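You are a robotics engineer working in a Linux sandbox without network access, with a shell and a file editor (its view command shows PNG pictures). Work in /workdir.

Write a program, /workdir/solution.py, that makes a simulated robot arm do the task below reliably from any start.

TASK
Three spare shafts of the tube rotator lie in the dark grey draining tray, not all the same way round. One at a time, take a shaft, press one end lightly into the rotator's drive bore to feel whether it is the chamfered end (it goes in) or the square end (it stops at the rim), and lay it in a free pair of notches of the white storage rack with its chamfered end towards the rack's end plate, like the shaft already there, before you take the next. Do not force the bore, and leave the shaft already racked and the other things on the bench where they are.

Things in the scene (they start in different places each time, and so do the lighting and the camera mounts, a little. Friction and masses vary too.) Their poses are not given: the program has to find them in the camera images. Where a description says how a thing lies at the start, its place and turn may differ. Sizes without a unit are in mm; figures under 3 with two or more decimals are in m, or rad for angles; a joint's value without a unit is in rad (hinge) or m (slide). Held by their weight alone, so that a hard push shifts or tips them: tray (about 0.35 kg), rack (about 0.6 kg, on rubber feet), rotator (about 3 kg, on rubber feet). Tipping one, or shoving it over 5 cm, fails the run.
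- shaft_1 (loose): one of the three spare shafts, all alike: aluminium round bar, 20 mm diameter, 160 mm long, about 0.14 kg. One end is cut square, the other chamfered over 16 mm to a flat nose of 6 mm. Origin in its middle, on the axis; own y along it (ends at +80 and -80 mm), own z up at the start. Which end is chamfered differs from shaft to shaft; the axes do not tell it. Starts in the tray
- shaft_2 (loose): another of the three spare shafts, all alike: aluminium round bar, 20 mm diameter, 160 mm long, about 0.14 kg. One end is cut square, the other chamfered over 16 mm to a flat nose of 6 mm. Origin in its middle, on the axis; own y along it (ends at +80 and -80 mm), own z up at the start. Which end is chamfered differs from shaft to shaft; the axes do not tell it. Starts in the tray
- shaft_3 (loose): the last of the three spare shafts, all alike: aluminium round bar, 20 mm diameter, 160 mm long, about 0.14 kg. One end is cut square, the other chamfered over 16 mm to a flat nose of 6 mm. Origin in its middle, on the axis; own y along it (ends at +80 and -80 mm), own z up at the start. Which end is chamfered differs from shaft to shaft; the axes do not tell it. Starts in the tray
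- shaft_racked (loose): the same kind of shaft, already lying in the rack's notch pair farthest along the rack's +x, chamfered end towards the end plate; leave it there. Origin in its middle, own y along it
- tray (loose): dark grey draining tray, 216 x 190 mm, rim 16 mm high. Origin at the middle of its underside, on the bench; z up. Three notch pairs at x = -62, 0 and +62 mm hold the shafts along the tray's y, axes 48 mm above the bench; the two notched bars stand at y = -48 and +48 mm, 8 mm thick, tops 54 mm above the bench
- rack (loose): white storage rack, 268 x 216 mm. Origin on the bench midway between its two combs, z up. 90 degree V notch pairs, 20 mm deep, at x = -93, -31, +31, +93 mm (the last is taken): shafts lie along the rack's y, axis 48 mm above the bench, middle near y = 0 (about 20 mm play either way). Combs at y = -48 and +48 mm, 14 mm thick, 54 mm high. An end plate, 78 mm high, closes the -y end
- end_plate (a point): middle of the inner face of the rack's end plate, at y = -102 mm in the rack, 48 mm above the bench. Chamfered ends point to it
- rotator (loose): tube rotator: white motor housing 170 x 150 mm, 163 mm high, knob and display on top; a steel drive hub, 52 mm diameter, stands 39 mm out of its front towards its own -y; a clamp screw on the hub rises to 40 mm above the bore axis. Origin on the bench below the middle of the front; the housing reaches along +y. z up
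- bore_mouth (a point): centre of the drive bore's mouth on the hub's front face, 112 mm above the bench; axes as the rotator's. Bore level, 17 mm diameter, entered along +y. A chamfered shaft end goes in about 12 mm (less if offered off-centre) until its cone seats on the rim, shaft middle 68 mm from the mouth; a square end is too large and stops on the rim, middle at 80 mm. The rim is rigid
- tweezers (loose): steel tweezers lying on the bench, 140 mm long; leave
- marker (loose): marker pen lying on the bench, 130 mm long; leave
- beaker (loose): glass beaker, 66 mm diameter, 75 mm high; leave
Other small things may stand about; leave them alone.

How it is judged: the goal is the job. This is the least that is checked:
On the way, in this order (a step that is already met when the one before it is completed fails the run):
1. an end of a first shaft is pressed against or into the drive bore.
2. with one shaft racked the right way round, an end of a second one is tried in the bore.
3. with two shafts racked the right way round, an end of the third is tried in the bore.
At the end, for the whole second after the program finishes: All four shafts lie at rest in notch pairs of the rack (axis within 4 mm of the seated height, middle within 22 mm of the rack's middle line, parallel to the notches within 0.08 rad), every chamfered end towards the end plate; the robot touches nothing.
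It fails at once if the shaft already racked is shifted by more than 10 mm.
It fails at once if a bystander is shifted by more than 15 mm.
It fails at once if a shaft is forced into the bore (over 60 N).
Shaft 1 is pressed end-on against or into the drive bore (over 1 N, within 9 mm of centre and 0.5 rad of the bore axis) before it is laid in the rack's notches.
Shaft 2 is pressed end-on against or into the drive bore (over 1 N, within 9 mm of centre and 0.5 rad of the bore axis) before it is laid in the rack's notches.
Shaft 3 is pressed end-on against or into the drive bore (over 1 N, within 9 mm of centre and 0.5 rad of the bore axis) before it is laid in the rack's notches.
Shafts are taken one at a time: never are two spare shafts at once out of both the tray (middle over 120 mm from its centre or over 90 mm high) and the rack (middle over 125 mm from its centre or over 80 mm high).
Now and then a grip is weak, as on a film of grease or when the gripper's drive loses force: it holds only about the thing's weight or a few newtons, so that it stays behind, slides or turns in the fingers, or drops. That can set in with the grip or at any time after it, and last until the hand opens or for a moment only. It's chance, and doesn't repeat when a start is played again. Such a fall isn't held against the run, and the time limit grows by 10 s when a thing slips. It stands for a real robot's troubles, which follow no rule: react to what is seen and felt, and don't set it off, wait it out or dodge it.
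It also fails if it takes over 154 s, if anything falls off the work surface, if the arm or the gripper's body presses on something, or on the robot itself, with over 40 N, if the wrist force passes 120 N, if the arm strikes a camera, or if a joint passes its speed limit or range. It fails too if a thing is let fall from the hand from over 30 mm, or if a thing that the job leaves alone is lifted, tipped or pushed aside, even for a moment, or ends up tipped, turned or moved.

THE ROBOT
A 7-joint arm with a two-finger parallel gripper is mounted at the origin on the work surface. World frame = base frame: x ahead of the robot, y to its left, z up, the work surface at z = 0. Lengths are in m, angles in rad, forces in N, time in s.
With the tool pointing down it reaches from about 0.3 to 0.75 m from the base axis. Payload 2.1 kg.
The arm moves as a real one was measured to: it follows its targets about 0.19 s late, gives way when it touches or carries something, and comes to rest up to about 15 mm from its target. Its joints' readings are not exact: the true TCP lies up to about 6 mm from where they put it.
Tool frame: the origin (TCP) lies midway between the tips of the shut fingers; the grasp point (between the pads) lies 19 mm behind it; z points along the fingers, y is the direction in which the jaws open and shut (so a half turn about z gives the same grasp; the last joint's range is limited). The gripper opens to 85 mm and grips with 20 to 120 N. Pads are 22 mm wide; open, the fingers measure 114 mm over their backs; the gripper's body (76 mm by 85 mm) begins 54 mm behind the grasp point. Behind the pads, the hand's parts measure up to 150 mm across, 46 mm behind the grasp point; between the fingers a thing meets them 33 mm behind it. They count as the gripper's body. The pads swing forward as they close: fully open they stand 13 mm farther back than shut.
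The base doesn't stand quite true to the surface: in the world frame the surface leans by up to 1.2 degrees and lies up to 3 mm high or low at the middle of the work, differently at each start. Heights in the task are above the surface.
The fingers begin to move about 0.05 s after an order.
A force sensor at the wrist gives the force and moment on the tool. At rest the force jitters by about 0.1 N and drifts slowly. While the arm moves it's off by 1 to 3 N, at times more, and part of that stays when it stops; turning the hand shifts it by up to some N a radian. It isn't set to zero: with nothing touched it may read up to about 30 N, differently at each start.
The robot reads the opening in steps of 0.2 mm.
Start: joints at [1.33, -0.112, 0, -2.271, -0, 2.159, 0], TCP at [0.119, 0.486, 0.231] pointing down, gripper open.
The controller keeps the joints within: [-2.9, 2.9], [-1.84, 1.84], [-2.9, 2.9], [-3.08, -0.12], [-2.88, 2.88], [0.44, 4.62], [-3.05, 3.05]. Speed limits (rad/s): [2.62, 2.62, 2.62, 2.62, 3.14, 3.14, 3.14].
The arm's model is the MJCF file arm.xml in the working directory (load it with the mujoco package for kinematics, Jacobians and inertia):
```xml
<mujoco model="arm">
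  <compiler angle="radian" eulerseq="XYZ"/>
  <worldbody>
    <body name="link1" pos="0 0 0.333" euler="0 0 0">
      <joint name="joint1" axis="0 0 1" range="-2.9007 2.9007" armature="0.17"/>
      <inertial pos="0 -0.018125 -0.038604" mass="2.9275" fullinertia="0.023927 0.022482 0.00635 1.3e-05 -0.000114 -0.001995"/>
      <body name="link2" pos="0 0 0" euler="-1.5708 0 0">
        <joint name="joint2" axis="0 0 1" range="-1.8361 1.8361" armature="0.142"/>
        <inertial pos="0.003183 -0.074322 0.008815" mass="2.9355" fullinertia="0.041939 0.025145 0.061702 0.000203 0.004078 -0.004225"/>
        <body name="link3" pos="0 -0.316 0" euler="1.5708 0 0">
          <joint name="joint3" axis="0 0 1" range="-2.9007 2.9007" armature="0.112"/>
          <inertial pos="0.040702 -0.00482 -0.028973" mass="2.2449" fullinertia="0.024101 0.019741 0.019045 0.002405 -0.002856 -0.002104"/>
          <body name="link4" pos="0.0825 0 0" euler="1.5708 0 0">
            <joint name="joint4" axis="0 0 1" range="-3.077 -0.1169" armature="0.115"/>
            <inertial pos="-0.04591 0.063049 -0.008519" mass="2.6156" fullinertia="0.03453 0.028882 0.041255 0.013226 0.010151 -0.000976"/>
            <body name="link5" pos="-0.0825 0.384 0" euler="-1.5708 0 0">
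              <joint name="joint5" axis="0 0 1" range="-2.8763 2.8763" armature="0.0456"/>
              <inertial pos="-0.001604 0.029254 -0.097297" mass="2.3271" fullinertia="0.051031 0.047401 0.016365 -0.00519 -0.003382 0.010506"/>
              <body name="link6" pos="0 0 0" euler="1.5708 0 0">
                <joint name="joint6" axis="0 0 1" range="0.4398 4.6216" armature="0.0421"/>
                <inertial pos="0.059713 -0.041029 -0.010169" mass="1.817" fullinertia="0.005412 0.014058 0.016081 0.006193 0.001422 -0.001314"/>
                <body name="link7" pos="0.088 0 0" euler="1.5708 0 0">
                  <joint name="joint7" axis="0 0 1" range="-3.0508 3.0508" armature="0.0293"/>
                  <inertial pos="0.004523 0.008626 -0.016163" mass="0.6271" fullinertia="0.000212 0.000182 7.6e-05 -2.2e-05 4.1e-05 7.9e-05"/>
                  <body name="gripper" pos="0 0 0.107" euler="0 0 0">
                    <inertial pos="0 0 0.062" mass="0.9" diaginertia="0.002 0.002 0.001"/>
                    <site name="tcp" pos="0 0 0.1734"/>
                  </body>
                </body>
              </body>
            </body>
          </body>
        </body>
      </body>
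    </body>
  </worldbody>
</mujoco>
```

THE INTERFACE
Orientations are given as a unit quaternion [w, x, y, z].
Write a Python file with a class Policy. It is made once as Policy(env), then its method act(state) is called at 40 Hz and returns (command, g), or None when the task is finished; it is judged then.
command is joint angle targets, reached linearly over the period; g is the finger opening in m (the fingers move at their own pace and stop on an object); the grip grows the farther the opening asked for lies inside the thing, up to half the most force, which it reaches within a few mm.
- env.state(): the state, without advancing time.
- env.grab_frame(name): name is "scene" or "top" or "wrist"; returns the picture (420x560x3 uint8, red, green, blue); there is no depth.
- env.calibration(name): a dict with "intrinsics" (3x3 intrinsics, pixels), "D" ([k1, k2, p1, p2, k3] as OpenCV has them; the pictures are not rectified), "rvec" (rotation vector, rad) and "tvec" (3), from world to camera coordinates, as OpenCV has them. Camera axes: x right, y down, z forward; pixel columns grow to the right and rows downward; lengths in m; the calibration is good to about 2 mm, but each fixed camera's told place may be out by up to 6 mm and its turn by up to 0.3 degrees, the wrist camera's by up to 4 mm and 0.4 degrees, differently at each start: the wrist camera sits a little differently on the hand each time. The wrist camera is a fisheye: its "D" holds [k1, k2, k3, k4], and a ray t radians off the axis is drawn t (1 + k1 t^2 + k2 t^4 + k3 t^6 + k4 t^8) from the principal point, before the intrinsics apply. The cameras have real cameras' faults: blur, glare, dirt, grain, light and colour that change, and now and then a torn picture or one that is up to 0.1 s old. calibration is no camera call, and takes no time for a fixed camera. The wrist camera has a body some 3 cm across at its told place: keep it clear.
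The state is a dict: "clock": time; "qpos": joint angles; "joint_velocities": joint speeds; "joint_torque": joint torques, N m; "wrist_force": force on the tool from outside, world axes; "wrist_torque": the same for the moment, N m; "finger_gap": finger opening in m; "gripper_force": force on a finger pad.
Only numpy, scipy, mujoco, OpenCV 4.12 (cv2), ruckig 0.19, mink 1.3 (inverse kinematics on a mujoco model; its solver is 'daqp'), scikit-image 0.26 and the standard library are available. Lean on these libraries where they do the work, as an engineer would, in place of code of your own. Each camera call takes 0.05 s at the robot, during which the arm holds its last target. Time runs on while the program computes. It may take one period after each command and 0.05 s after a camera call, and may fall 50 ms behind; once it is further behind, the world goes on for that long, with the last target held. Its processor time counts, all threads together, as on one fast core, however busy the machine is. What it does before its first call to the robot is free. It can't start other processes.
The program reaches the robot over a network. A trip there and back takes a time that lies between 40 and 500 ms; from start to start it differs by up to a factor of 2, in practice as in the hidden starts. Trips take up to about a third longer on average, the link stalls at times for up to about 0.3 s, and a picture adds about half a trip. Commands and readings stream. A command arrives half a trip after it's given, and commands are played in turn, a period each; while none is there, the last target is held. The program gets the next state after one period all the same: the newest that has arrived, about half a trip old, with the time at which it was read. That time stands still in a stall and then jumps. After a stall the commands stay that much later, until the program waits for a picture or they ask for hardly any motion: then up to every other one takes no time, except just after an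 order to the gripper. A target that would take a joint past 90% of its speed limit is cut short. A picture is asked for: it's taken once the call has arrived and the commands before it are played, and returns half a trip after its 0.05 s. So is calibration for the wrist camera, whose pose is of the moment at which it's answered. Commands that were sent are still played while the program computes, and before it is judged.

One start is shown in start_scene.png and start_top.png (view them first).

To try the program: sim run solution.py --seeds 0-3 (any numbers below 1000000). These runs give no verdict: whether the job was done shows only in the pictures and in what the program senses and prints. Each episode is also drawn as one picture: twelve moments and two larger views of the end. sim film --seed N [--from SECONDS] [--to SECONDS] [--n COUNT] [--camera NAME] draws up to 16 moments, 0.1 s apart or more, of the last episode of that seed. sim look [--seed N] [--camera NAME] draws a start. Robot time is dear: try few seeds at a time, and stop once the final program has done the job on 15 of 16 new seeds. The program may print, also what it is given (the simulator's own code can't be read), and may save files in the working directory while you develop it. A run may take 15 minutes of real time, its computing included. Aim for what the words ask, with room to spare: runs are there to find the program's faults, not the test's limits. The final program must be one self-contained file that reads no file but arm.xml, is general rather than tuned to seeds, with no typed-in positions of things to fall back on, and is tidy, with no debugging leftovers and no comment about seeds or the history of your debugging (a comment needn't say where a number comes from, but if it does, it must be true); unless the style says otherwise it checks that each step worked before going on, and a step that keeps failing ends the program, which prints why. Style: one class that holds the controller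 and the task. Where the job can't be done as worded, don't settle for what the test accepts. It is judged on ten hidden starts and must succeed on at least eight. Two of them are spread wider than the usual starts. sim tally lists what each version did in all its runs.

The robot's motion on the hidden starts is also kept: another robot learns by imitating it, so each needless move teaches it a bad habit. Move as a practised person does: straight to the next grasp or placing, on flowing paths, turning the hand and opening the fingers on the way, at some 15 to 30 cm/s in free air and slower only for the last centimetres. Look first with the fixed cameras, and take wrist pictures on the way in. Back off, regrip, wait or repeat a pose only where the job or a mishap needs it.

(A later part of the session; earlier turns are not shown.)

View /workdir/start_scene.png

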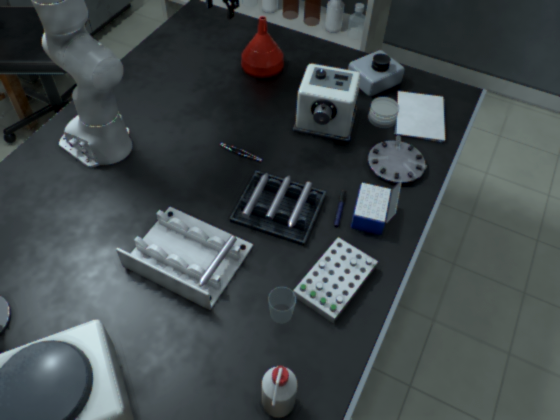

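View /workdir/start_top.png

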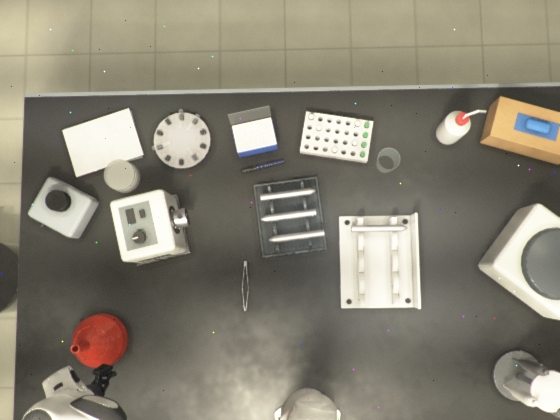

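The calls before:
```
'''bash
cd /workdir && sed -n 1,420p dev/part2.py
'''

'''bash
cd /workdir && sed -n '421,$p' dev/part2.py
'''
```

```text


# ---------------------------------------------------------------------------------------------
# Paths: arrays of pose increments, one row per control period.

PERIOD = 0.025
TRAVEL, NEAR, CREEP, TURN_RATE = 0.28, 0.16, 0.035, 1.7


def stroke(change, speed=TRAVEL, seconds=0.0):
    """A straight, jerk-limited move from rest to rest that takes at least `seconds`."""
    change = np.r_[change, np.zeros(6 - len(change))]
    distance, angle = max(np.linalg.norm(change[:3]), 1e-4), max(np.linalg.norm(change[3:]), 1e-4)
    limits = np.minimum(np.array([speed, 0.9, 5.0]) / distance, np.array([TURN_RATE, 4.5, 25.0]) / angle)
    request, profile = InputParameter(1), Trajectory(1)
    request.target_position = [1.0]
    request.max_velocity, request.max_acceleration, request.max_jerk = ([limit] for limit in limits)
    Ruckig(1).calculate(request, profile)
    times = np.linspace(0, profile.duration, int(np.ceil(max(profile.duration, seconds, 0.2) / PERIOD)) + 1)
    return np.outer(np.diff([profile.at_time(t)[0][0] for t in times]), change)


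def blend(first, second, overlap):
    """Two paths in a row, the second setting off `overlap` seconds before the first has ended."""
    start = round(max(len(first) - overlap / PERIOD, 0))
    path = np.zeros((max(len(first), start + len(second)), 6))
    path[:len(first)] += first
    path[start:start + len(second)] += second
    return path


def approach(change, last):
    """A brisk move whose `last` stretch is crept."""
    return blend(stroke(change - np.r_[last, 0, 0, 0], NEAR), stroke(last, CREEP), 0.25)


# ---------------------------------------------------------------------------------------------

# The arm's servo, identified from logged torques: gains per joint and at the flange, and the
# torque each joint needs to slide forwards and backwards.
JOINT_STIFFNESS = np.diag([40.0, 30, 50, 25, 35, 25, 10])
JOINT_DAMPING = np.diag([4.0, 6, 5, 5, 3, 2, 1])
FLANGE_STIFFNESS, FLANGE_DAMPING = np.repeat([400.0, 15.0], 3), np.repeat([37.0, 2.0], 3)
SLIDE_FORWARD = np.array([0.78, 0.28, 0.65, 1.20, 1.22, 0.80, 0.40])
SLIDE_BACK = np.array([-0.65, -1.92, -0.40, -0.62, -1.15, -0.47, -0.40])

HAND_TO_TOOL = np.diag([-1.0, 1.0, -1.0])
FINGERTIP = 0.019               # below the grasp point
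HAND_HULL = np.array([(x, s * y, z) for s in (1, -1) for x, y, z in (
    (0.016, 0.036, -0.022), (0.024, 0.080, 0.046), (0.040, 0.060, 0.100), (-0.100, 0.100, 0.050))])
OPEN, SHUT = 0.046, 0.008
FIRM_GRIP = 30.0                # N on a pad
WEIGHT = 1.4                    # of a shaft, N
CARRY_HEIGHT, OVER_ROTATOR = 0.115, 0.220
LOOK_HEIGHT = 0.075             # of the grasp point over a shaft, for a picture
STANDOFF = 0.055                # of a held shaft's tip from the bore, for a picture
PROBE_DEPTH, PROBE_PUSH = 0.0125, 4.5
WENT_IN, SLID = 0.0055, 0.018   # depths beyond which an end has entered, and the grip must have given
POINTED = 0.77                  # taper below which an end looks chamfered
TOUCH = 2.2                     # N
TRIES = 3


class Policy:
    """The task runs as one generator that yields a command every control period."""

    def __init__(self, env):
        self.env = env
        self.model = mujoco.MjModel.from_xml_path("arm.xml")
        self.data = mujoco.MjData(self.model)
        self.reference = mink.Configuration(self.model)
        self.reach = mink.FrameTask("tcp", "site", position_cost=1.0, orientation_cost=0.3)
        self.elbow = mink.PostureTask(self.model, cost=0.05 * np.eye(7)[2], gain=0.02)
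        self.elbow.set_target(np.zeros(7))
        self.limits = [mink.ConfigurationLimit(self.model, min_distance_from_limits=0.08)]
        self.templates = {"rack": plan_spectra(RACK_PLAN, np.pi), "rotator": plan_spectra(ROTATOR_PLAN, 2 * np.pi),
                          "tray": plan_spectra(tray_shafts(TRAY_NOTCHES), np.pi),
                          "shaft": plan_spectra(SHAFT_ON_DARK, np.pi)}
        self.opening = OPEN
        self.sliding = np.zeros(7)          # which way each joint is being driven, -1 to 1
        self.push = np.zeros(3)             # force the hand is to exert, a held shaft's weight included
        self.readings = deque(maxlen=160)
        self.held = None                    # the held shaft's pose in the hand
        self.tapers = []                    # what the pictures have shown of its front end
        self.lost_at = None                 # where the hand was when it lost a shaft not yet found again
        self.not_shafts = []                # places where a fallen shaft was looked for in vain
        self.waiting = list(TRAY_NOTCHES)   # tray notches whose shafts have not had their turn
        self.filled = [RACK_TAKEN]
        self.hub_seen = self.rack_seen = False
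        self.task = self.run()

    def act(self, state):
        self.state = state
        self.readings.append(state)
        try:
            return next(self.task, None)
        except RuntimeError as reason:
            print(f"Giving up: {reason}")
            return None

    # ----- the arm -----

    def kinematics(self, q):
        self.data.qpos[:] = q
        mujoco.mj_fwdPosition(self.model, self.data)

    def hand(self, state=None):
        """The hand's pose as read; its heading is counted without wrapping."""
        q = (state or self.state)["qpos"]
        self.kinematics(q)
        axes = self.data.site_xmat[0].reshape(3, 3) @ HAND_TO_TOOL
        angles = Rotation.from_matrix(axes).as_euler("ZYX")
        rough = q[0] + q[2] - q[6] + np.pi
        angles[0] = rough + wrap(angles[0] - rough)
        return np.r_[self.data.site_xpos[0] + FINGERTIP * axes[:, 2], angles]

    def force(self, state=None):
        return self.level @ (state or self.state)["wrist_force"]

    def servo_gains(self, q):
        self.kinematics(q)
        flange = np.zeros((6, 7))
        mujoco.mj_jacBody(self.model, self.data, flange[:3], flange[3:], self.model.body("gripper").id)
        return (JOINT_STIFFNESS + flange.T * FLANGE_STIFFNESS @ flange,
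                JOINT_DAMPING + flange.T * FLANGE_DAMPING @ flange)

    def holding_torque(self, target):
        """Of a resting arm that has been given `target`: the joint torques the servo does not
        account for, and the torques that a unit of gravity along each axis would call for."""
        q, centre = self.state["qpos"], np.zeros((3, 7))
        torque = self.state["joint_torque"] - self.servo_gains(q)[0] @ (target - q)
        mujoco.mj_jacSubtreeCom(self.model, self.data, centre, 1)
        return torque, self.model.body_subtreemass[1] * centre.T

    def command(self, q, velocity=np.zeros(7), acceleration=np.zeros(7)):
        """The target at which the servo gives just the torque that this motion and the push need."""
        stiffness, damping = self.servo_gains(q)
        inertial, tip = np.zeros(7), np.zeros((3, 7))
        mujoco.mj_mulM(self.model, self.data, inertial, acceleration)
        mujoco.mj_jacSite(self.model, self.data, tip, None, 0)
        self.sliding += 0.6 * (np.tanh(velocity / 0.003) - self.sliding)
        friction = (SLIDE_FORWARD * (1 + self.sliding) + SLIDE_BACK * (1 - self.sliding)) / 2
        torque = inertial + damping @ velocity + friction + tip.T @ self.push
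        low, high = self.model.jnt_range.T
        return np.clip(q + np.linalg.solve(stiffness, torque), low + 0.02, high - 0.02), self.opening

    def solve(self, pose):
        axes = turn(pose)
        self.reach.set_target(mink.SE3.from_rotation_and_translation(
            mink.SO3.from_matrix(axes @ HAND_TO_TOOL), pose[:3] - FINGERTIP * axes[:, 2]))
        velocity = mink.solve_ik(self.reference, [self.reach, self.elbow], PERIOD, "daqp", 1e-8, limits=self.limits)
        self.reference.integrate_inplace(velocity, PERIOD)
        return self.reference.q

    def follow(self, path, until=lambda: False, push=None):
        """Play a path, taking up `push` near its end; ease to a stop and return False if `until` holds."""
        poses = self.pose + np.vstack([np.zeros(6), np.cumsum(path, axis=0)])
        first_push, last_push = self.push, self.push if push is None else push
        before = now = self.reference.q
        phase, rate = 0.0, 1.0
        while phase < len(path) and rate > 0:
            if rate < 1 or until():
                rate = max(rate - 1 / 16, 0)
            phase = min(phase + rate, len(path))
            index = min(int(phase), len(path) - 1)
            self.pose = poses[index] + (phase - index) * path[index]
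            self.push = last_push + (first_push - last_push) * min((len(path) - phase) / min(len(path), 12), 1)
            after = self.solve(self.pose)
            yield self.command(now, (after - before) / (2 * PERIOD), (after - 2 * now + before) / PERIOD ** 2)
            before, now = now, after
        return rate == 1

    def pause(self, seconds, until=lambda: False):
        for _ in range(round(seconds / PERIOD)):
            if until():
                return
            yield self.command(self.reference.q)

    def settle(self):
        """Hold until the readings show the arm at rest under the last target."""
        calm = set()
        for _ in range(round(1.8 / PERIOD)):
            command = self.command(self.reference.q)
            yield command
            torque, gravity = self.holding_torque(command[0])
            if np.abs(torque - 9.81 * gravity @ Z).max() > 0.3 or np.abs(self.state["joint_velocities"]).max() > 0.015:
                calm.clear()
            calm.add(self.state["clock"])
            if len(calm) > 4:
                return

    def rebase(self):
        """Plan on from where the resting arm really is."""
        self.reference.update(self.state["qpos"])
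        self.pose = self.hand()

    def near_rotator(self, positions, margin):
        local = (positions - self.rotator[:3]) @ turn(self.rotator)
        outside = np.maximum(np.abs(local[..., :2] - [0, 0.075]) - [0.085, 0.075], 0)
        return np.linalg.norm(outside, axis=-1) <= margin

    def crossing(self, start, goal):
        """A level move that bows over the tray if it passes it at a distance: nothing tall stands there."""
        change = (goal - start) * [1, 1, 0, 1, 1, 1]
        path, length = stroke(change), np.linalg.norm(change[:2])
        if length > 0.25:
            ahead, to_tray = change[:2] / length, self.tray[:2] - start[:2]
            share = to_tray @ ahead / length
            aside = to_tray - share * length * ahead
            if 0.15 < share < 0.85:
                bow = unit(aside) * np.clip(np.linalg.norm(aside) - 0.09, 0, 0.06)
                progress = np.r_[0, np.cumsum(path[:, :2] @ ahead)] / length
                path[:, :2] += np.outer(np.diff(4 * progress * (1 - progress)), bow)
        return path

    def route(self, goal, creep=0.0, back=None):
        """One arc to the goal: out by `back` or else up, across, and down, the last `creep` slowly."""
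        across = self.crossing(self.pose if back is None else shifted(self.pose, back), goal)
        near = self.near_rotator(self.pose[:3] + np.cumsum(across[:, :3], axis=0), 0.09) & (back is None)
        height = max(OVER_ROTATOR if near.any() else CARRY_HEIGHT, goal[2], self.pose[2])
        rise, drop = height - self.pose[2], height - goal[2]
        path = blend(stroke(rise * Z), across, np.inf if rise < 0.02 else 0.1 if near.any() else 0.3)
        if back is not None:
            path = blend(stroke(back, NEAR), path, 0.2)
        if creep:
            return blend(path, approach(np.r_[-drop * Z, 0, 0, 0], -creep * Z), 0.3)
        clear_for = PERIOD * np.argmax(np.r_[near[::-1], True])
        return blend(path, stroke(-drop * Z, NEAR), min(clear_for, 0.4 + drop / NEAR))

    # ----- the cameras -----

    def level_frame(self, target):
        """Find which way is up from the torques that hold the resting arm, and stand the model so."""
        torque, gravity = self.holding_torque(target)
        up = unit(np.linalg.lstsq(gravity, torque, rcond=None)[0])
        lean = Rotation.align_vectors(Z, up)[0] if up[2] > np.cos(0.035) else Rotation.identity()
        self.level = lean.as_matrix()
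        self.model.body_pos[1] = self.levelled(self.model.body_pos[1])
        self.model.body_quat[1] = lean.as_quat(scalar_first=True)

    def levelled(self, position):
        mid_reach = 0.5 * X
        return mid_reach + self.level @ (position - mid_reach)

    def placement(self, calibration):
        rotation = cv2.Rodrigues(np.asarray(calibration["rvec"], float))[0].T
        return self.level @ rotation, self.levelled(-rotation @ calibration["tvec"])

    def mount_wrist_camera(self):
        """Note the wrist camera's place on the hand, and the part of its picture that shows the bench."""
        self.lens = self.env.calibration("wrist")
        hand, (rotation, eye) = self.hand(), self.placement(self.lens)
        self.camera_axes, self.camera_place = turn(hand).T @ rotation, turn(hand).T @ (eye - hand[:3])
        view = make_view(np.zeros((420, 560, 3), np.uint8), self.lens, self.camera_axes, self.camera_place)
        self.wrist_clear = np.zeros_like(view.clear)
        cv2.ellipse(self.wrist_clear, (view.K[:2, 2], 2.54 * np.diag(view.K)[:2], 0), 1, -1)
        cv2.fillConvexPoly(self.wrist_clear, cv2.convexHull(project(view, HAND_HULL).astype(np.int32)), 0)
        self.wrist_clear[:4] = 0

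    def true_camera(self, view, aside):
        """The jaws centre a shaft, so one seen `aside` of them shows the camera's sideways error."""
        self.camera_place = self.camera_place - aside * Y
        view.eye = point(self.pose, self.camera_place)

    def fixed_view(self, name, picture=None):
        calibration = self.env.calibration(name)
        picture = self.env.grab_frame(name) if picture is None else picture
        return make_view(picture, calibration, *self.placement(calibration))

    def wrist_view(self):
        """Take a wrist picture with the arm at rest."""
        yield from self.pause(0.15)
        picture = self.env.grab_frame("wrist")
        self.state = self.env.state()
        self.rebase()
        return make_view(picture, self.lens, turn(self.pose) @ self.camera_axes,
                         point(self.pose, self.camera_place), self.wrist_clear)

    def survey(self):
        """Find tray, rack and rotator in the fixed cameras."""
        target = self.state["qpos"].copy()
        yield target, self.opening
        picture = self.env.grab_frame("top")
        self.state = self.env.state()
        self.level_frame(target)
        self.mount_wrist_camera()
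        self.rebase()
        self.home = self.pose
        things = {"tray": (SEAT_HEIGHT, FULL_TRAY, (0,), 0.35),
                  "rack": (RACK_BASE, RACK, (0, np.pi), 0.5),
                  "rotator": (ROTATOR_HEIGHT, ROTATOR, np.arange(4) * np.pi / 2, 0.45)}
        found = {}
        for attempt in range(TRIES):
            self.first_views = [self.fixed_view("top", None if attempt else picture), self.fixed_view("scene")]
            for name in things.keys() - found.keys():
                *description, good_enough = things[name]
                pose, quality = locate(self.first_views, self.templates[name], *description)
                print('survey', name, pose, quality)  #D
                if quality > good_enough:
                    found[name] = pose
            if len(found) == len(things):
                self.tray, self.rack, self.rotator = (found[name] for name in things)
                self.tray[3] = self.rotator[3] + wrap(self.tray[3] - self.rotator[3], np.pi)
                return
        raise RuntimeError(f"the fixed cameras do not show the {' or '.join(things.keys() - found.keys())}")

    # ----- shafts and their places -----

    def seat(self, holder, x, flipped=False):
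        """Pose of a shaft in a notch pair, its front end towards the holder's +y unless flipped."""
        return np.r_[point(holder, np.array([x, 0, SEAT_HEIGHT])), holder[3] + np.pi / 2 + np.pi * flipped, 0, 0]

    def at_bore(self, depth):
        """Pose of a shaft whose front end is `depth` inside the bore."""
        return np.r_[point(self.rotator, MOUTH + (depth - HALF_LENGTH) * Y), self.rotator[3] + np.pi / 2, 0, 0]

    def other_shafts(self):
        return [self.seat(self.tray, x) for x in self.waiting] + [self.seat(self.rack, x) for x in self.filled]

    def hand_for(self, shaft, grip=None):
        """The hand pose that holds a shaft as in `grip`, headed so that the last joint can reach it."""
        hand = compose(shaft, relative(self.held if grip is None else grip, np.zeros(6)))
        mid_range = np.arctan2(hand[1], hand[0]) + np.pi
        hand[3] = mid_range + wrap(hand[3] - mid_range)
        return hand

    def dropped(self):
        if self.held is not None and not 0.014 < self.state["finger_gap"] < 0.024:
            print('%.1f dropped' % self.state['clock'], self.hand())  #D
            self.lost_at, self.held, self.push = self.hand(), None, np.zeros(3)
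        return self.held is None

    def slipping(self):
        return self.dropped() or self.state["gripper_force"] < FIRM_GRIP

    def release(self):
        self.opening, self.push, self.held = OPEN, np.zeros(3), None
        yield from self.pause(0.25)

    def grasp(self, shaft, grip=np.zeros(6)):
        """Go down on a shaft and close on it; True once the grip is firm."""
        yield from self.follow(approach(self.hand_for(shaft, grip) - self.pose, -0.008 * Z))
        for _ in range(TRIES):
            self.opening = SHUT
            yield from self.pause(1.8, lambda: self.state["finger_gap"] < 0.021)
            yield from self.pause(0.4, lambda: self.state["gripper_force"] > FIRM_GRIP)
            print('%.1f grasp' % self.state['clock'], (self.hand() - self.pose) * 1e3, self.state['finger_gap'], self.state['gripper_force'])  #D
            gripped = 0.014 < self.state["finger_gap"] < 0.024
            if gripped and self.state["gripper_force"] > FIRM_GRIP:
                self.held, self.push = relative(self.hand(), shaft) * [1, 0, 1, 0, 1, 0], WEIGHT * Z
                return True
            yield from self.release()
            yield from self.pause(1.5, lambda: self.state["finger_gap"] > 0.025)
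            if not gripped:
                break
        return False

    def lower_into(self, seat, back=None):
        """Carry the held shaft to a notch pair and down until it bears; returns how high above the
        seat that is, or None if the shaft was lost."""
        goal = self.hand_for(seat)
        path = self.route(shifted(goal, -0.005 * Z), 0.014, back)
        self.push = WEIGHT * Z
        for _ in range(TRIES + 1):
            if (yield from self.follow(path, self.dropped, push=-0.5 * Z)):
                yield from self.settle()
            if self.dropped():
                return None
            bottom = self.hand()
            way_down = [self.force(reading)[2] for reading in list(self.readings)[::-3]
                        if 0.004 < np.linalg.norm((self.hand(reading) - bottom)[:4]) < 0.05]
            print('%.1f LOWER' % self.state['clock'], (bottom - goal) * 1e3, self.force()[2] - np.median(way_down), len(way_down))  #D
            if not way_down or self.force()[2] - np.median(way_down) > TOUCH:
                break
            path = stroke(-0.004 * Z, CREEP)
        return bottom[2] - goal[2]

    # ----- taking a shaft from the tray -----

    def look_into_tray(self, notch):
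        """The pose of the shaft in a tray notch, or None if the notch is empty."""
        yield from self.follow(self.route(self.hand_for(shifted(self.seat(self.tray, notch), LOOK_HEIGHT * Z), np.zeros(6))))
        unsure = 0.0 if self.hub_seen else 0.003        # of the bench's height
        for _ in range(TRIES):
            view = yield from self.wrist_view()
            rough, _ = fit(view, np.vstack([TRAY_RIM, tray_shafts([notch, *self.waiting])]), self.tray,
                           (0.01, 0.01, unsure, 0.03, 0, 0), (0.024, 0.024, 2 * unsure), 0.002)
            tray, quality = fit(view, TRAY_RIM, rough, (0.004, 0.004, unsure, 0.02, 0, 0))
            seat = self.seat(tray, notch)
            end = read_end(view, seat, 0.035)
            print('%.1f tray' % self.state['clock'], tray * 1e3, '%.2f' % quality, end)  #D
            if quality > 0.2:
                if not self.hub_seen:       # the fixed cameras are out by much the same for all three
                    error = (tray - self.tray)[:3]
                    self.rack, self.rotator = shifted(self.rack, error), shifted(self.rotator, error)
                self.tray = tray
                if end is None or abs(end.aside) > 0.008:
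                    return None
                self.tapers = [end.taper]
                return shifted(seat, turn(seat) @ [end.ahead, end.aside / 2, 0])
        raise RuntimeError("the wrist camera does not show the tray")

    def take(self, notch):
        """Take the shaft from its tray notch, bringing it back there first if it has fallen."""
        shaft = None
        if self.lost_at is None or np.linalg.norm((self.lost_at - self.seat(self.tray, notch))[:2]) < 0.04:
            shaft = yield from self.look_into_tray(notch)
            self.lost_at = self.seat(self.tray, notch)
        if shaft is None and (yield from self.pick_up_fallen()):
            yield from self.put_back(notch)
            if self.lost_at is None:
                shaft = yield from self.look_into_tray(notch)
        if shaft is None:
            return False
        self.lost_at = None
        return (yield from self.grasp(shaft))

    def put_back(self, notch):
        """Lay the held shaft in its tray notch, to take a fresh grip."""
        print('put back')  #D
```

```text
        if not self.dropped():
            yield from self.lower_into(self.seat(self.tray, notch))
        yield from self.release()

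    # ----- trying an end in the bore -----

    def look_at_bore(self):
        """Find the bore and the held shaft's tip; True if the shaft sits firmly as it was taken."""
        for _ in range(TRIES):
            view = yield from self.wrist_view()
            if self.dropped():
                return False
            end = read_end(view, compose(self.pose, self.held), 0.04)
            if end and (abs(end.aside) > 0.003 or not self.hub_seen):
                self.true_camera(view, end.aside)
                self.tray = shifted(self.tray, end.aside * turn(self.tray) @ X)
            rotator, quality = fit(view, ROTATOR_FRONT, np.r_[self.rotator[:2], self.tray[2], self.rotator[3:]],
                                   (0.01, 0.01, 0.005, 0.03, 0, 0), (0.026, 0.026, 0.004), 0.002)
            print('%.1f rotator' % self.state['clock'], rotator * 1e3, '%.2f' % quality, self.held * 1e3, end)  #D
            if quality > 0.3 and abs(rotator[2] - self.tray[2]) < 0.008:
                break
        else:
            raise RuntimeError("the wrist camera does not show the rotator's hub")
        self.rotator, self.hub_seen = rotator, True
        # Both stand on the same bench, and the hub gives its height better than the tray's rim does.
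        correction = 0.8 * (rotator[2] - self.tray[2])
        self.tray[2] += correction
        self.held[2] += correction
        # Things on the bench about the tip can make the shaft look longer, never shorter.
        if end and (end.plain or end.ahead < 0.003):
            self.held[0] += end.ahead
            self.tapers.append(end.taper)
            if not -0.005 < end.ahead < 0.010:
                return False
        return not self.slipping()

    def press(self):
        """Press the front end lightly into the bore; returns how deep it stops, None if it does not."""
        axis, untouched = turn(self.rotator) @ Y, self.force()
        path = approach(self.hand_for(self.at_bore(PROBE_DEPTH)) - self.pose, 0.020 * axis)
        for _ in range(TRIES):
            if (yield from self.follow(path, self.dropped, push=WEIGHT * Z + PROBE_PUSH * axis)):
                yield from self.settle()
            if self.dropped():
                return None
            depth = (point(self.hand(), self.held[:3]) - self.at_bore(0)[:3]) @ axis
            print('%.1f PROBE' % self.state['clock'], turn(self.rotator).T @ (point(compose(self.hand(), self.held), HALF_LENGTH * X) - point(self.rotator, MOUTH)) * 1e3, turn(self.rotator).T @ (self.force() - untouched), np.round(self.tapers, 2))  #D
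            if depth > SLID or (untouched - self.force()) @ axis > TOUCH:
                break
            path = stroke(0.003 * axis, CREEP)
        else:
            depth = np.inf
        self.push = WEIGHT * Z
        return depth if depth <= SLID else None

    def try_end(self):
        """Feel whether the front end is the chamfered one; None if it takes a fresh grip to tell.

        A nose that misses the bore feels square, and a square end sliding through a weak grip feels
        chamfered, so unless the pictures agree the hand backs off to check the grip and its aim.
        """
        if not (yield from self.follow(self.route(self.hand_for(self.at_bore(-STANDOFF))), self.slipping)):
            return None
        if not (yield from self.look_at_bore()):
            return None
        for _ in range(2):
            depth = yield from self.press()
            if self.dropped():
                return None
            if depth is not None and (depth > WENT_IN) == (np.mean(self.tapers) < POINTED):
                return depth > WENT_IN
            yield from self.follow(stroke(self.hand_for(self.at_bore(-STANDOFF)) - self.pose, NEAR), self.dropped)
            if not (yield from self.look_at_bore()):
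                return None
            if depth is not None and (depth > WENT_IN or np.mean(self.tapers) > POINTED - 0.05):
                return depth > WENT_IN
        return None

    # ----- racking -----

    def look_at_rack(self):
        for _ in range(TRIES):
            view = yield from self.wrist_view()
            shafts = [] if self.dropped() else [compose(self.pose, self.held)]
            if shafts:
                seen, quality = fit(view, SHAFT_FLANKS, shafts[0], (0.002, 0.002, 0, 0, 0, 0), (0, 0.005, 0), 0.0005)
                print('flanks', relative(self.pose, seen)[1] * 1e3, '%.2f' % quality)  #D
                if quality > 0.6:
                    self.true_camera(view, relative(self.pose, seen)[1])
            rack, quality = fit(without(view, shafts, 0.013), RACK, np.r_[self.rack[:2], self.tray[2], self.rack[3:]],
                                (0.01, 0.01, 0.002, 0.03, 0, 0), (0.026, 0.026, 0), 0.002)
            print('%.1f rack' % self.state['clock'], rack * 1e3, '%.2f' % quality)  #D
            if quality > 0.35:
                self.rack, self.rack_seen = rack, True
                return view
        raise RuntimeError("the wrist camera does not show the rack")

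    def above_slot(self, slot, flipped):
        seat = self.seat(self.rack, slot, flipped)
        return self.hand_for(shifted(seat, (CARRY_HEIGHT - SEAT_HEIGHT) * Z), np.zeros(6))

    def lay(self, slot, flipped):
        """Lay the held shaft in a pair of rack notches; True if it ends up seated there."""
        back = -0.045 * turn(self.rotator) @ Y
        for attempt in range(2):
            if attempt or not self.rack_seen:
                if (yield from self.follow(self.route(self.above_slot(slot, flipped), back=back), self.dropped)):
                    yield from self.look_at_rack()
                back = None
            if self.dropped():
                break
            height = yield from self.lower_into(self.seat(self.rack, slot, flipped), back)
            if height is None:
                break
            if abs(height) < 0.007:
                yield from self.release()
                return True
            back = None
        # It sat askew in the grip or was lost. Let go over the notches, it may have seated itself: feel for it.
        self.lost_at = self.pose if self.lost_at is None else self.lost_at
        yield from self.release()
        offset = self.lost_at - self.above_slot(slot, flipped)
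        if np.linalg.norm(offset[:2]) < 0.02 and abs(offset[3]) < 0.2:
            seat = self.seat(self.rack, slot, flipped)
            yield from self.follow(stroke(shifted(self.hand_for(seat, np.zeros(6)), 0.03 * Z) - self.pose, NEAR))
            if (yield from self.grasp(seat)):
                self.lost_at = None
                yield from self.release()
        return self.lost_at is None

    # ----- fetching a fallen shaft -----

    def ground(self, points):
        """Height of whatever is known to lie under each point."""
        def bars(x, y, notches, thickness):
            profile = NOTCH_BOTTOM + np.abs(x[..., None] - notches).min(axis=-1)
            return np.minimum(profile, BAR_HEIGHT) * (np.abs(np.abs(y) - BAR_PLACE) < thickness / 2)

        def local(pose):
            return np.moveaxis((points - pose[:3]) @ turn(pose), -1, 0)[:2]

        x, y = local(self.tray)
        edge = np.minimum(TRAY_SIZE[0] - np.abs(x), TRAY_SIZE[1] - np.abs(y))
        tray = np.maximum(np.where(edge < 0.004, TRAY_RIM_HEIGHT, TRAY_FLOOR), bars(x, y, TRAY_NOTCHES, 0.008))
        heights = [tray * (edge > 0), ROTATOR_HEIGHT * self.near_rotator(points, 0)]
        x, y = local(self.rack)
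        rack = np.maximum(np.where(y < PLATE_FACE, PLATE_HEIGHT, RACK_BASE),
                          bars(x, y, (RACK_TAKEN, *RACK_NOTCHES), 0.014))
        heights.append(rack * (np.abs(x) < RACK_SIZE[0]) * (np.abs(y) < RACK_SIZE[1]))
        for x, y in map(local, self.other_shafts()):
            heights.append((SEAT_HEIGHT + RADIUS) * (np.abs(x) < HALF_LENGTH) * (np.abs(y) < 0.006))
        return self.tray[2] + np.max(heights, axis=0)

    def rested(self, shaft):
        """The pose with the height and slope at which a shaft in that place comes to rest."""
        flat = shaft * [1, 1, 0, 1, 0, 0]
        along, across = np.linspace(-0.073, 0.073, 50), np.array([-0.005, 0, 0.005])
        points = flat[:3] + (along[:, None, None] * X + across[:, None] * Y) @ turn(flat).T
        least = (self.ground(points) + np.sqrt(RADIUS ** 2 - across ** 2)).max(axis=1)
        slopes = np.tan(np.radians(sorted(range(-30, 31), key=abs)))
        middles = (least - np.outer(slopes, along)).max(axis=1)
        return flat + [0, 0, middles.min(), 0, -np.arctan(slopes[np.argmin(middles)]), 0]

    def accounted_for(self, place):
        """Is this one of the other shafts, or something already found not to be a shaft?"""
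        for other in self.other_shafts() + self.not_shafts:
            x, y, _, yaw, _, _ = relative(other * [1, 1, 1, 1, 0, 0], place)
            if abs(x) < 0.1 and abs(y) < 0.013 and abs(wrap(yaw, np.pi)) < 0.25:
                return True
        return False

    def on_rack(self, places):
        return (np.abs((places - self.rack[:2]) @ turn(self.rack)[:2, :2]) < RACK_SIZE).all(axis=-1)

    def unexplained(self, view):
        return without(view, self.other_shafts(), 0.008, [placed(RACK, self.rack)])

    def likely_places(self, views, earlier=(), within=np.inf):
        """Where the views show something like a shaft that the `earlier` ones do not, best first."""
        yaws, spectra = self.templates["shaft"]
        on_rack, in_range = self.on_rack(BENCH), np.linalg.norm(BENCH - self.lost_at[:2], axis=-1) < within

        def scores(view, height):
            score = plan_scores(self.unexplained(view), spectra, height) * in_range
            return np.where(on_rack, np.abs(score), np.maximum(score, 0))

        places = []
        for height in self.tray[2] + np.array([0.012, 0.035, 0.058]):
            before = [widen(scores(view, height)) for view in earlier] or [0] * len(views)
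            score = sum(widen(np.maximum(scores(view, height) - then, 0)) for view, then in zip(views, before))
            for place, match in best_places(score, yaws, 5):
                shaft = self.rested(place)
                if abs(shaft[2] - height) < 0.03 and not self.accounted_for(shaft):
                    places.append((match, shaft))
        return [shaft for _, shaft in sorted(places, key=lambda place: -place[0])]

    def measure_fallen(self, view, guess):
        """The pose of a shaft that lies near a guess, and how well the picture bears it out."""
        whole, view = without(view, self.other_shafts(), 0.011), self.unexplained(view)
        model = SHAFT_ON_WHITE if self.on_rack(guess[:2]) else SHAFT_ON_DARK
        shaft, match = match_shaft(view, model, guess)
        match /= max(draw(whole, placed(model, shaft))[2].mean(), 0.65)     # a neighbour may hide one flank
        for _ in range(2):
            shaft, _ = fit(view, model, self.rested(shaft), (0.005, 0.005, 0, 0.05, 0, 0), (0.012, 0.006, 0), 0.001)
        print('%.1f closer' % self.state['clock'], shaft, match, model[0, 10], self.accounted_for(shaft))  #D
        return self.rested(shaft), 0 if self.accounted_for(shaft) else match

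    def spot_nearby(self, view):
        """The shaft as a wrist picture shows it beyond doubt, or None."""
        def is_new(guess):
            on_tray = np.linalg.norm((guess - self.tray)[:2]) < 0.12
            return on_tray or self.on_rack(guess[:2]) or match_shaft(self.first_views[0], SHAFT_ON_DARK, guess)[1] < 0.4

        guesses = islice(filter(is_new, self.likely_places([view], within=0.18)), 4)
        shaft, match = max((self.measure_fallen(view, guess) for guess in guesses),
                           key=lambda found: found[1], default=(None, 0))
        return shaft if match > 0.65 else None

    def spot_from_afar(self):
        """Draw the arm out of the fixed cameras' way and see what is new on the bench."""
        yield from self.follow(self.route(self.home))
        views = [self.fixed_view(name) for name in ("top", "scene")]
        for view, first in zip(views, self.first_views):
            # The wrist camera has since measured the tray, which shows this camera's error.
            tray, _ = fit(first, FULL_TRAY, self.tray, (0.02, 0.02, 0, 0.05, 0, 0), (0.024, 0.024, 0))
            view.eye = first.eye = first.eye + (self.tray - tray)[:3]
        places = self.likely_places(views, self.first_views)
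        print('afar', places[:3])  #D
        if not places:
            raise RuntimeError("a shaft has fallen where the cameras do not show it")
        return places[0]

    def best_grip(self, shaft):
        """How to hold a fallen shaft so that the fingers reach deepest beside it."""
        fingers = np.array([(x, s * y, 0) for x in (-0.013, -0.004, 0.004, 0.013) for s in (1, -1)
                            for y in np.arange(0.014, OPEN / 2 + 0.018, 0.003)])
        grips = []
        for along in (0, 0.012, -0.012, 0.024, -0.024):
            spot = point(shaft, along * X)
            floor = self.ground(spot + fingers @ turn(shaft).T).max()
            grips.append(np.array([-along, 0, min(spot[2] - floor - FINGERTIP - 0.002, 0), 0, 0, 0]))
        return max(grips, key=lambda grip: grip[2] - 0.1 * abs(grip[0]))

    def hand_over(self, shaft):
        """A hand pose from which the wrist camera sees the whole of a shaft."""
        return self.hand_for(shaft * [1, 1, 0, 1, 0, 0], np.array([0.06, 0, -OVER_ROTATOR, 0, 0, 0]))

    def awkwardness(self, shaft):
        hand = self.hand_for(shaft, np.zeros(6))
        return abs(hand[3] - self.pose[3]) + 10 * self.near_rotator(point(hand, 0.08 * X), 0.03)

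    def pick_up_fallen(self):
        """Look for the missing shaft, first where it was lost, and take it; True if it is then held."""
        self.opening = OPEN
        yield from self.follow(self.route(self.hand_over(self.lost_at)))
        view = yield from self.wrist_view()
        guess = self.spot_nearby(view)
        if guess is None:
            guess = yield from self.spot_from_afar()
        guess = min((self.rested(guess + [0, 0, 0, half, 0, 0]) for half in (0, np.pi)), key=self.awkwardness)
        over = self.hand_over(guess)
        if np.linalg.norm((over - self.pose)[:2]) > 0.04 or abs(over[3] - self.pose[3]) > 0.5:
            yield from self.follow(self.route(over))
            view = yield from self.wrist_view()
        shaft, match = self.measure_fallen(view, guess)
        self.lost_at = shaft
        if match < 0.42:
            self.not_shafts.append(guess)
            return False
        grip = self.best_grip(shaft)
        print('fallen', shaft, grip)  #D
        over = self.hand_for(shaft, grip)
        if self.near_rotator(over[:3] + HAND_HULL[[1, 2, 5, 6]] @ turn(over).T, 0.003).any():
            raise RuntimeError("a shaft has fallen too close to the rotator for the hand to reach it")
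        yield from self.follow(stroke(shifted(over, 0.07 * Z) - self.pose))
        if (yield from self.grasp(shaft, grip)):
            self.lost_at = None
        return self.lost_at is None

    # ----- the task -----

    def rack_shaft(self, notch, slot):
        for _ in range(2 * TRIES):
            if not (yield from self.take(notch)):
                continue
            chamfered = yield from self.try_end()
            if chamfered is None:
                yield from self.put_back(notch)
            elif (yield from self.lay(slot, flipped=chamfered)):
                return
        raise RuntimeError("a shaft could not be taken, tried and racked in six attempts")

    def run(self):
        yield from self.survey()
        for slot in RACK_NOTCHES:
            yield from self.rack_shaft(self.waiting.pop(0), slot)
            self.filled.append(slot)
        yield from self.follow(stroke(0.06 * Z))
        yield from self.settle()
```

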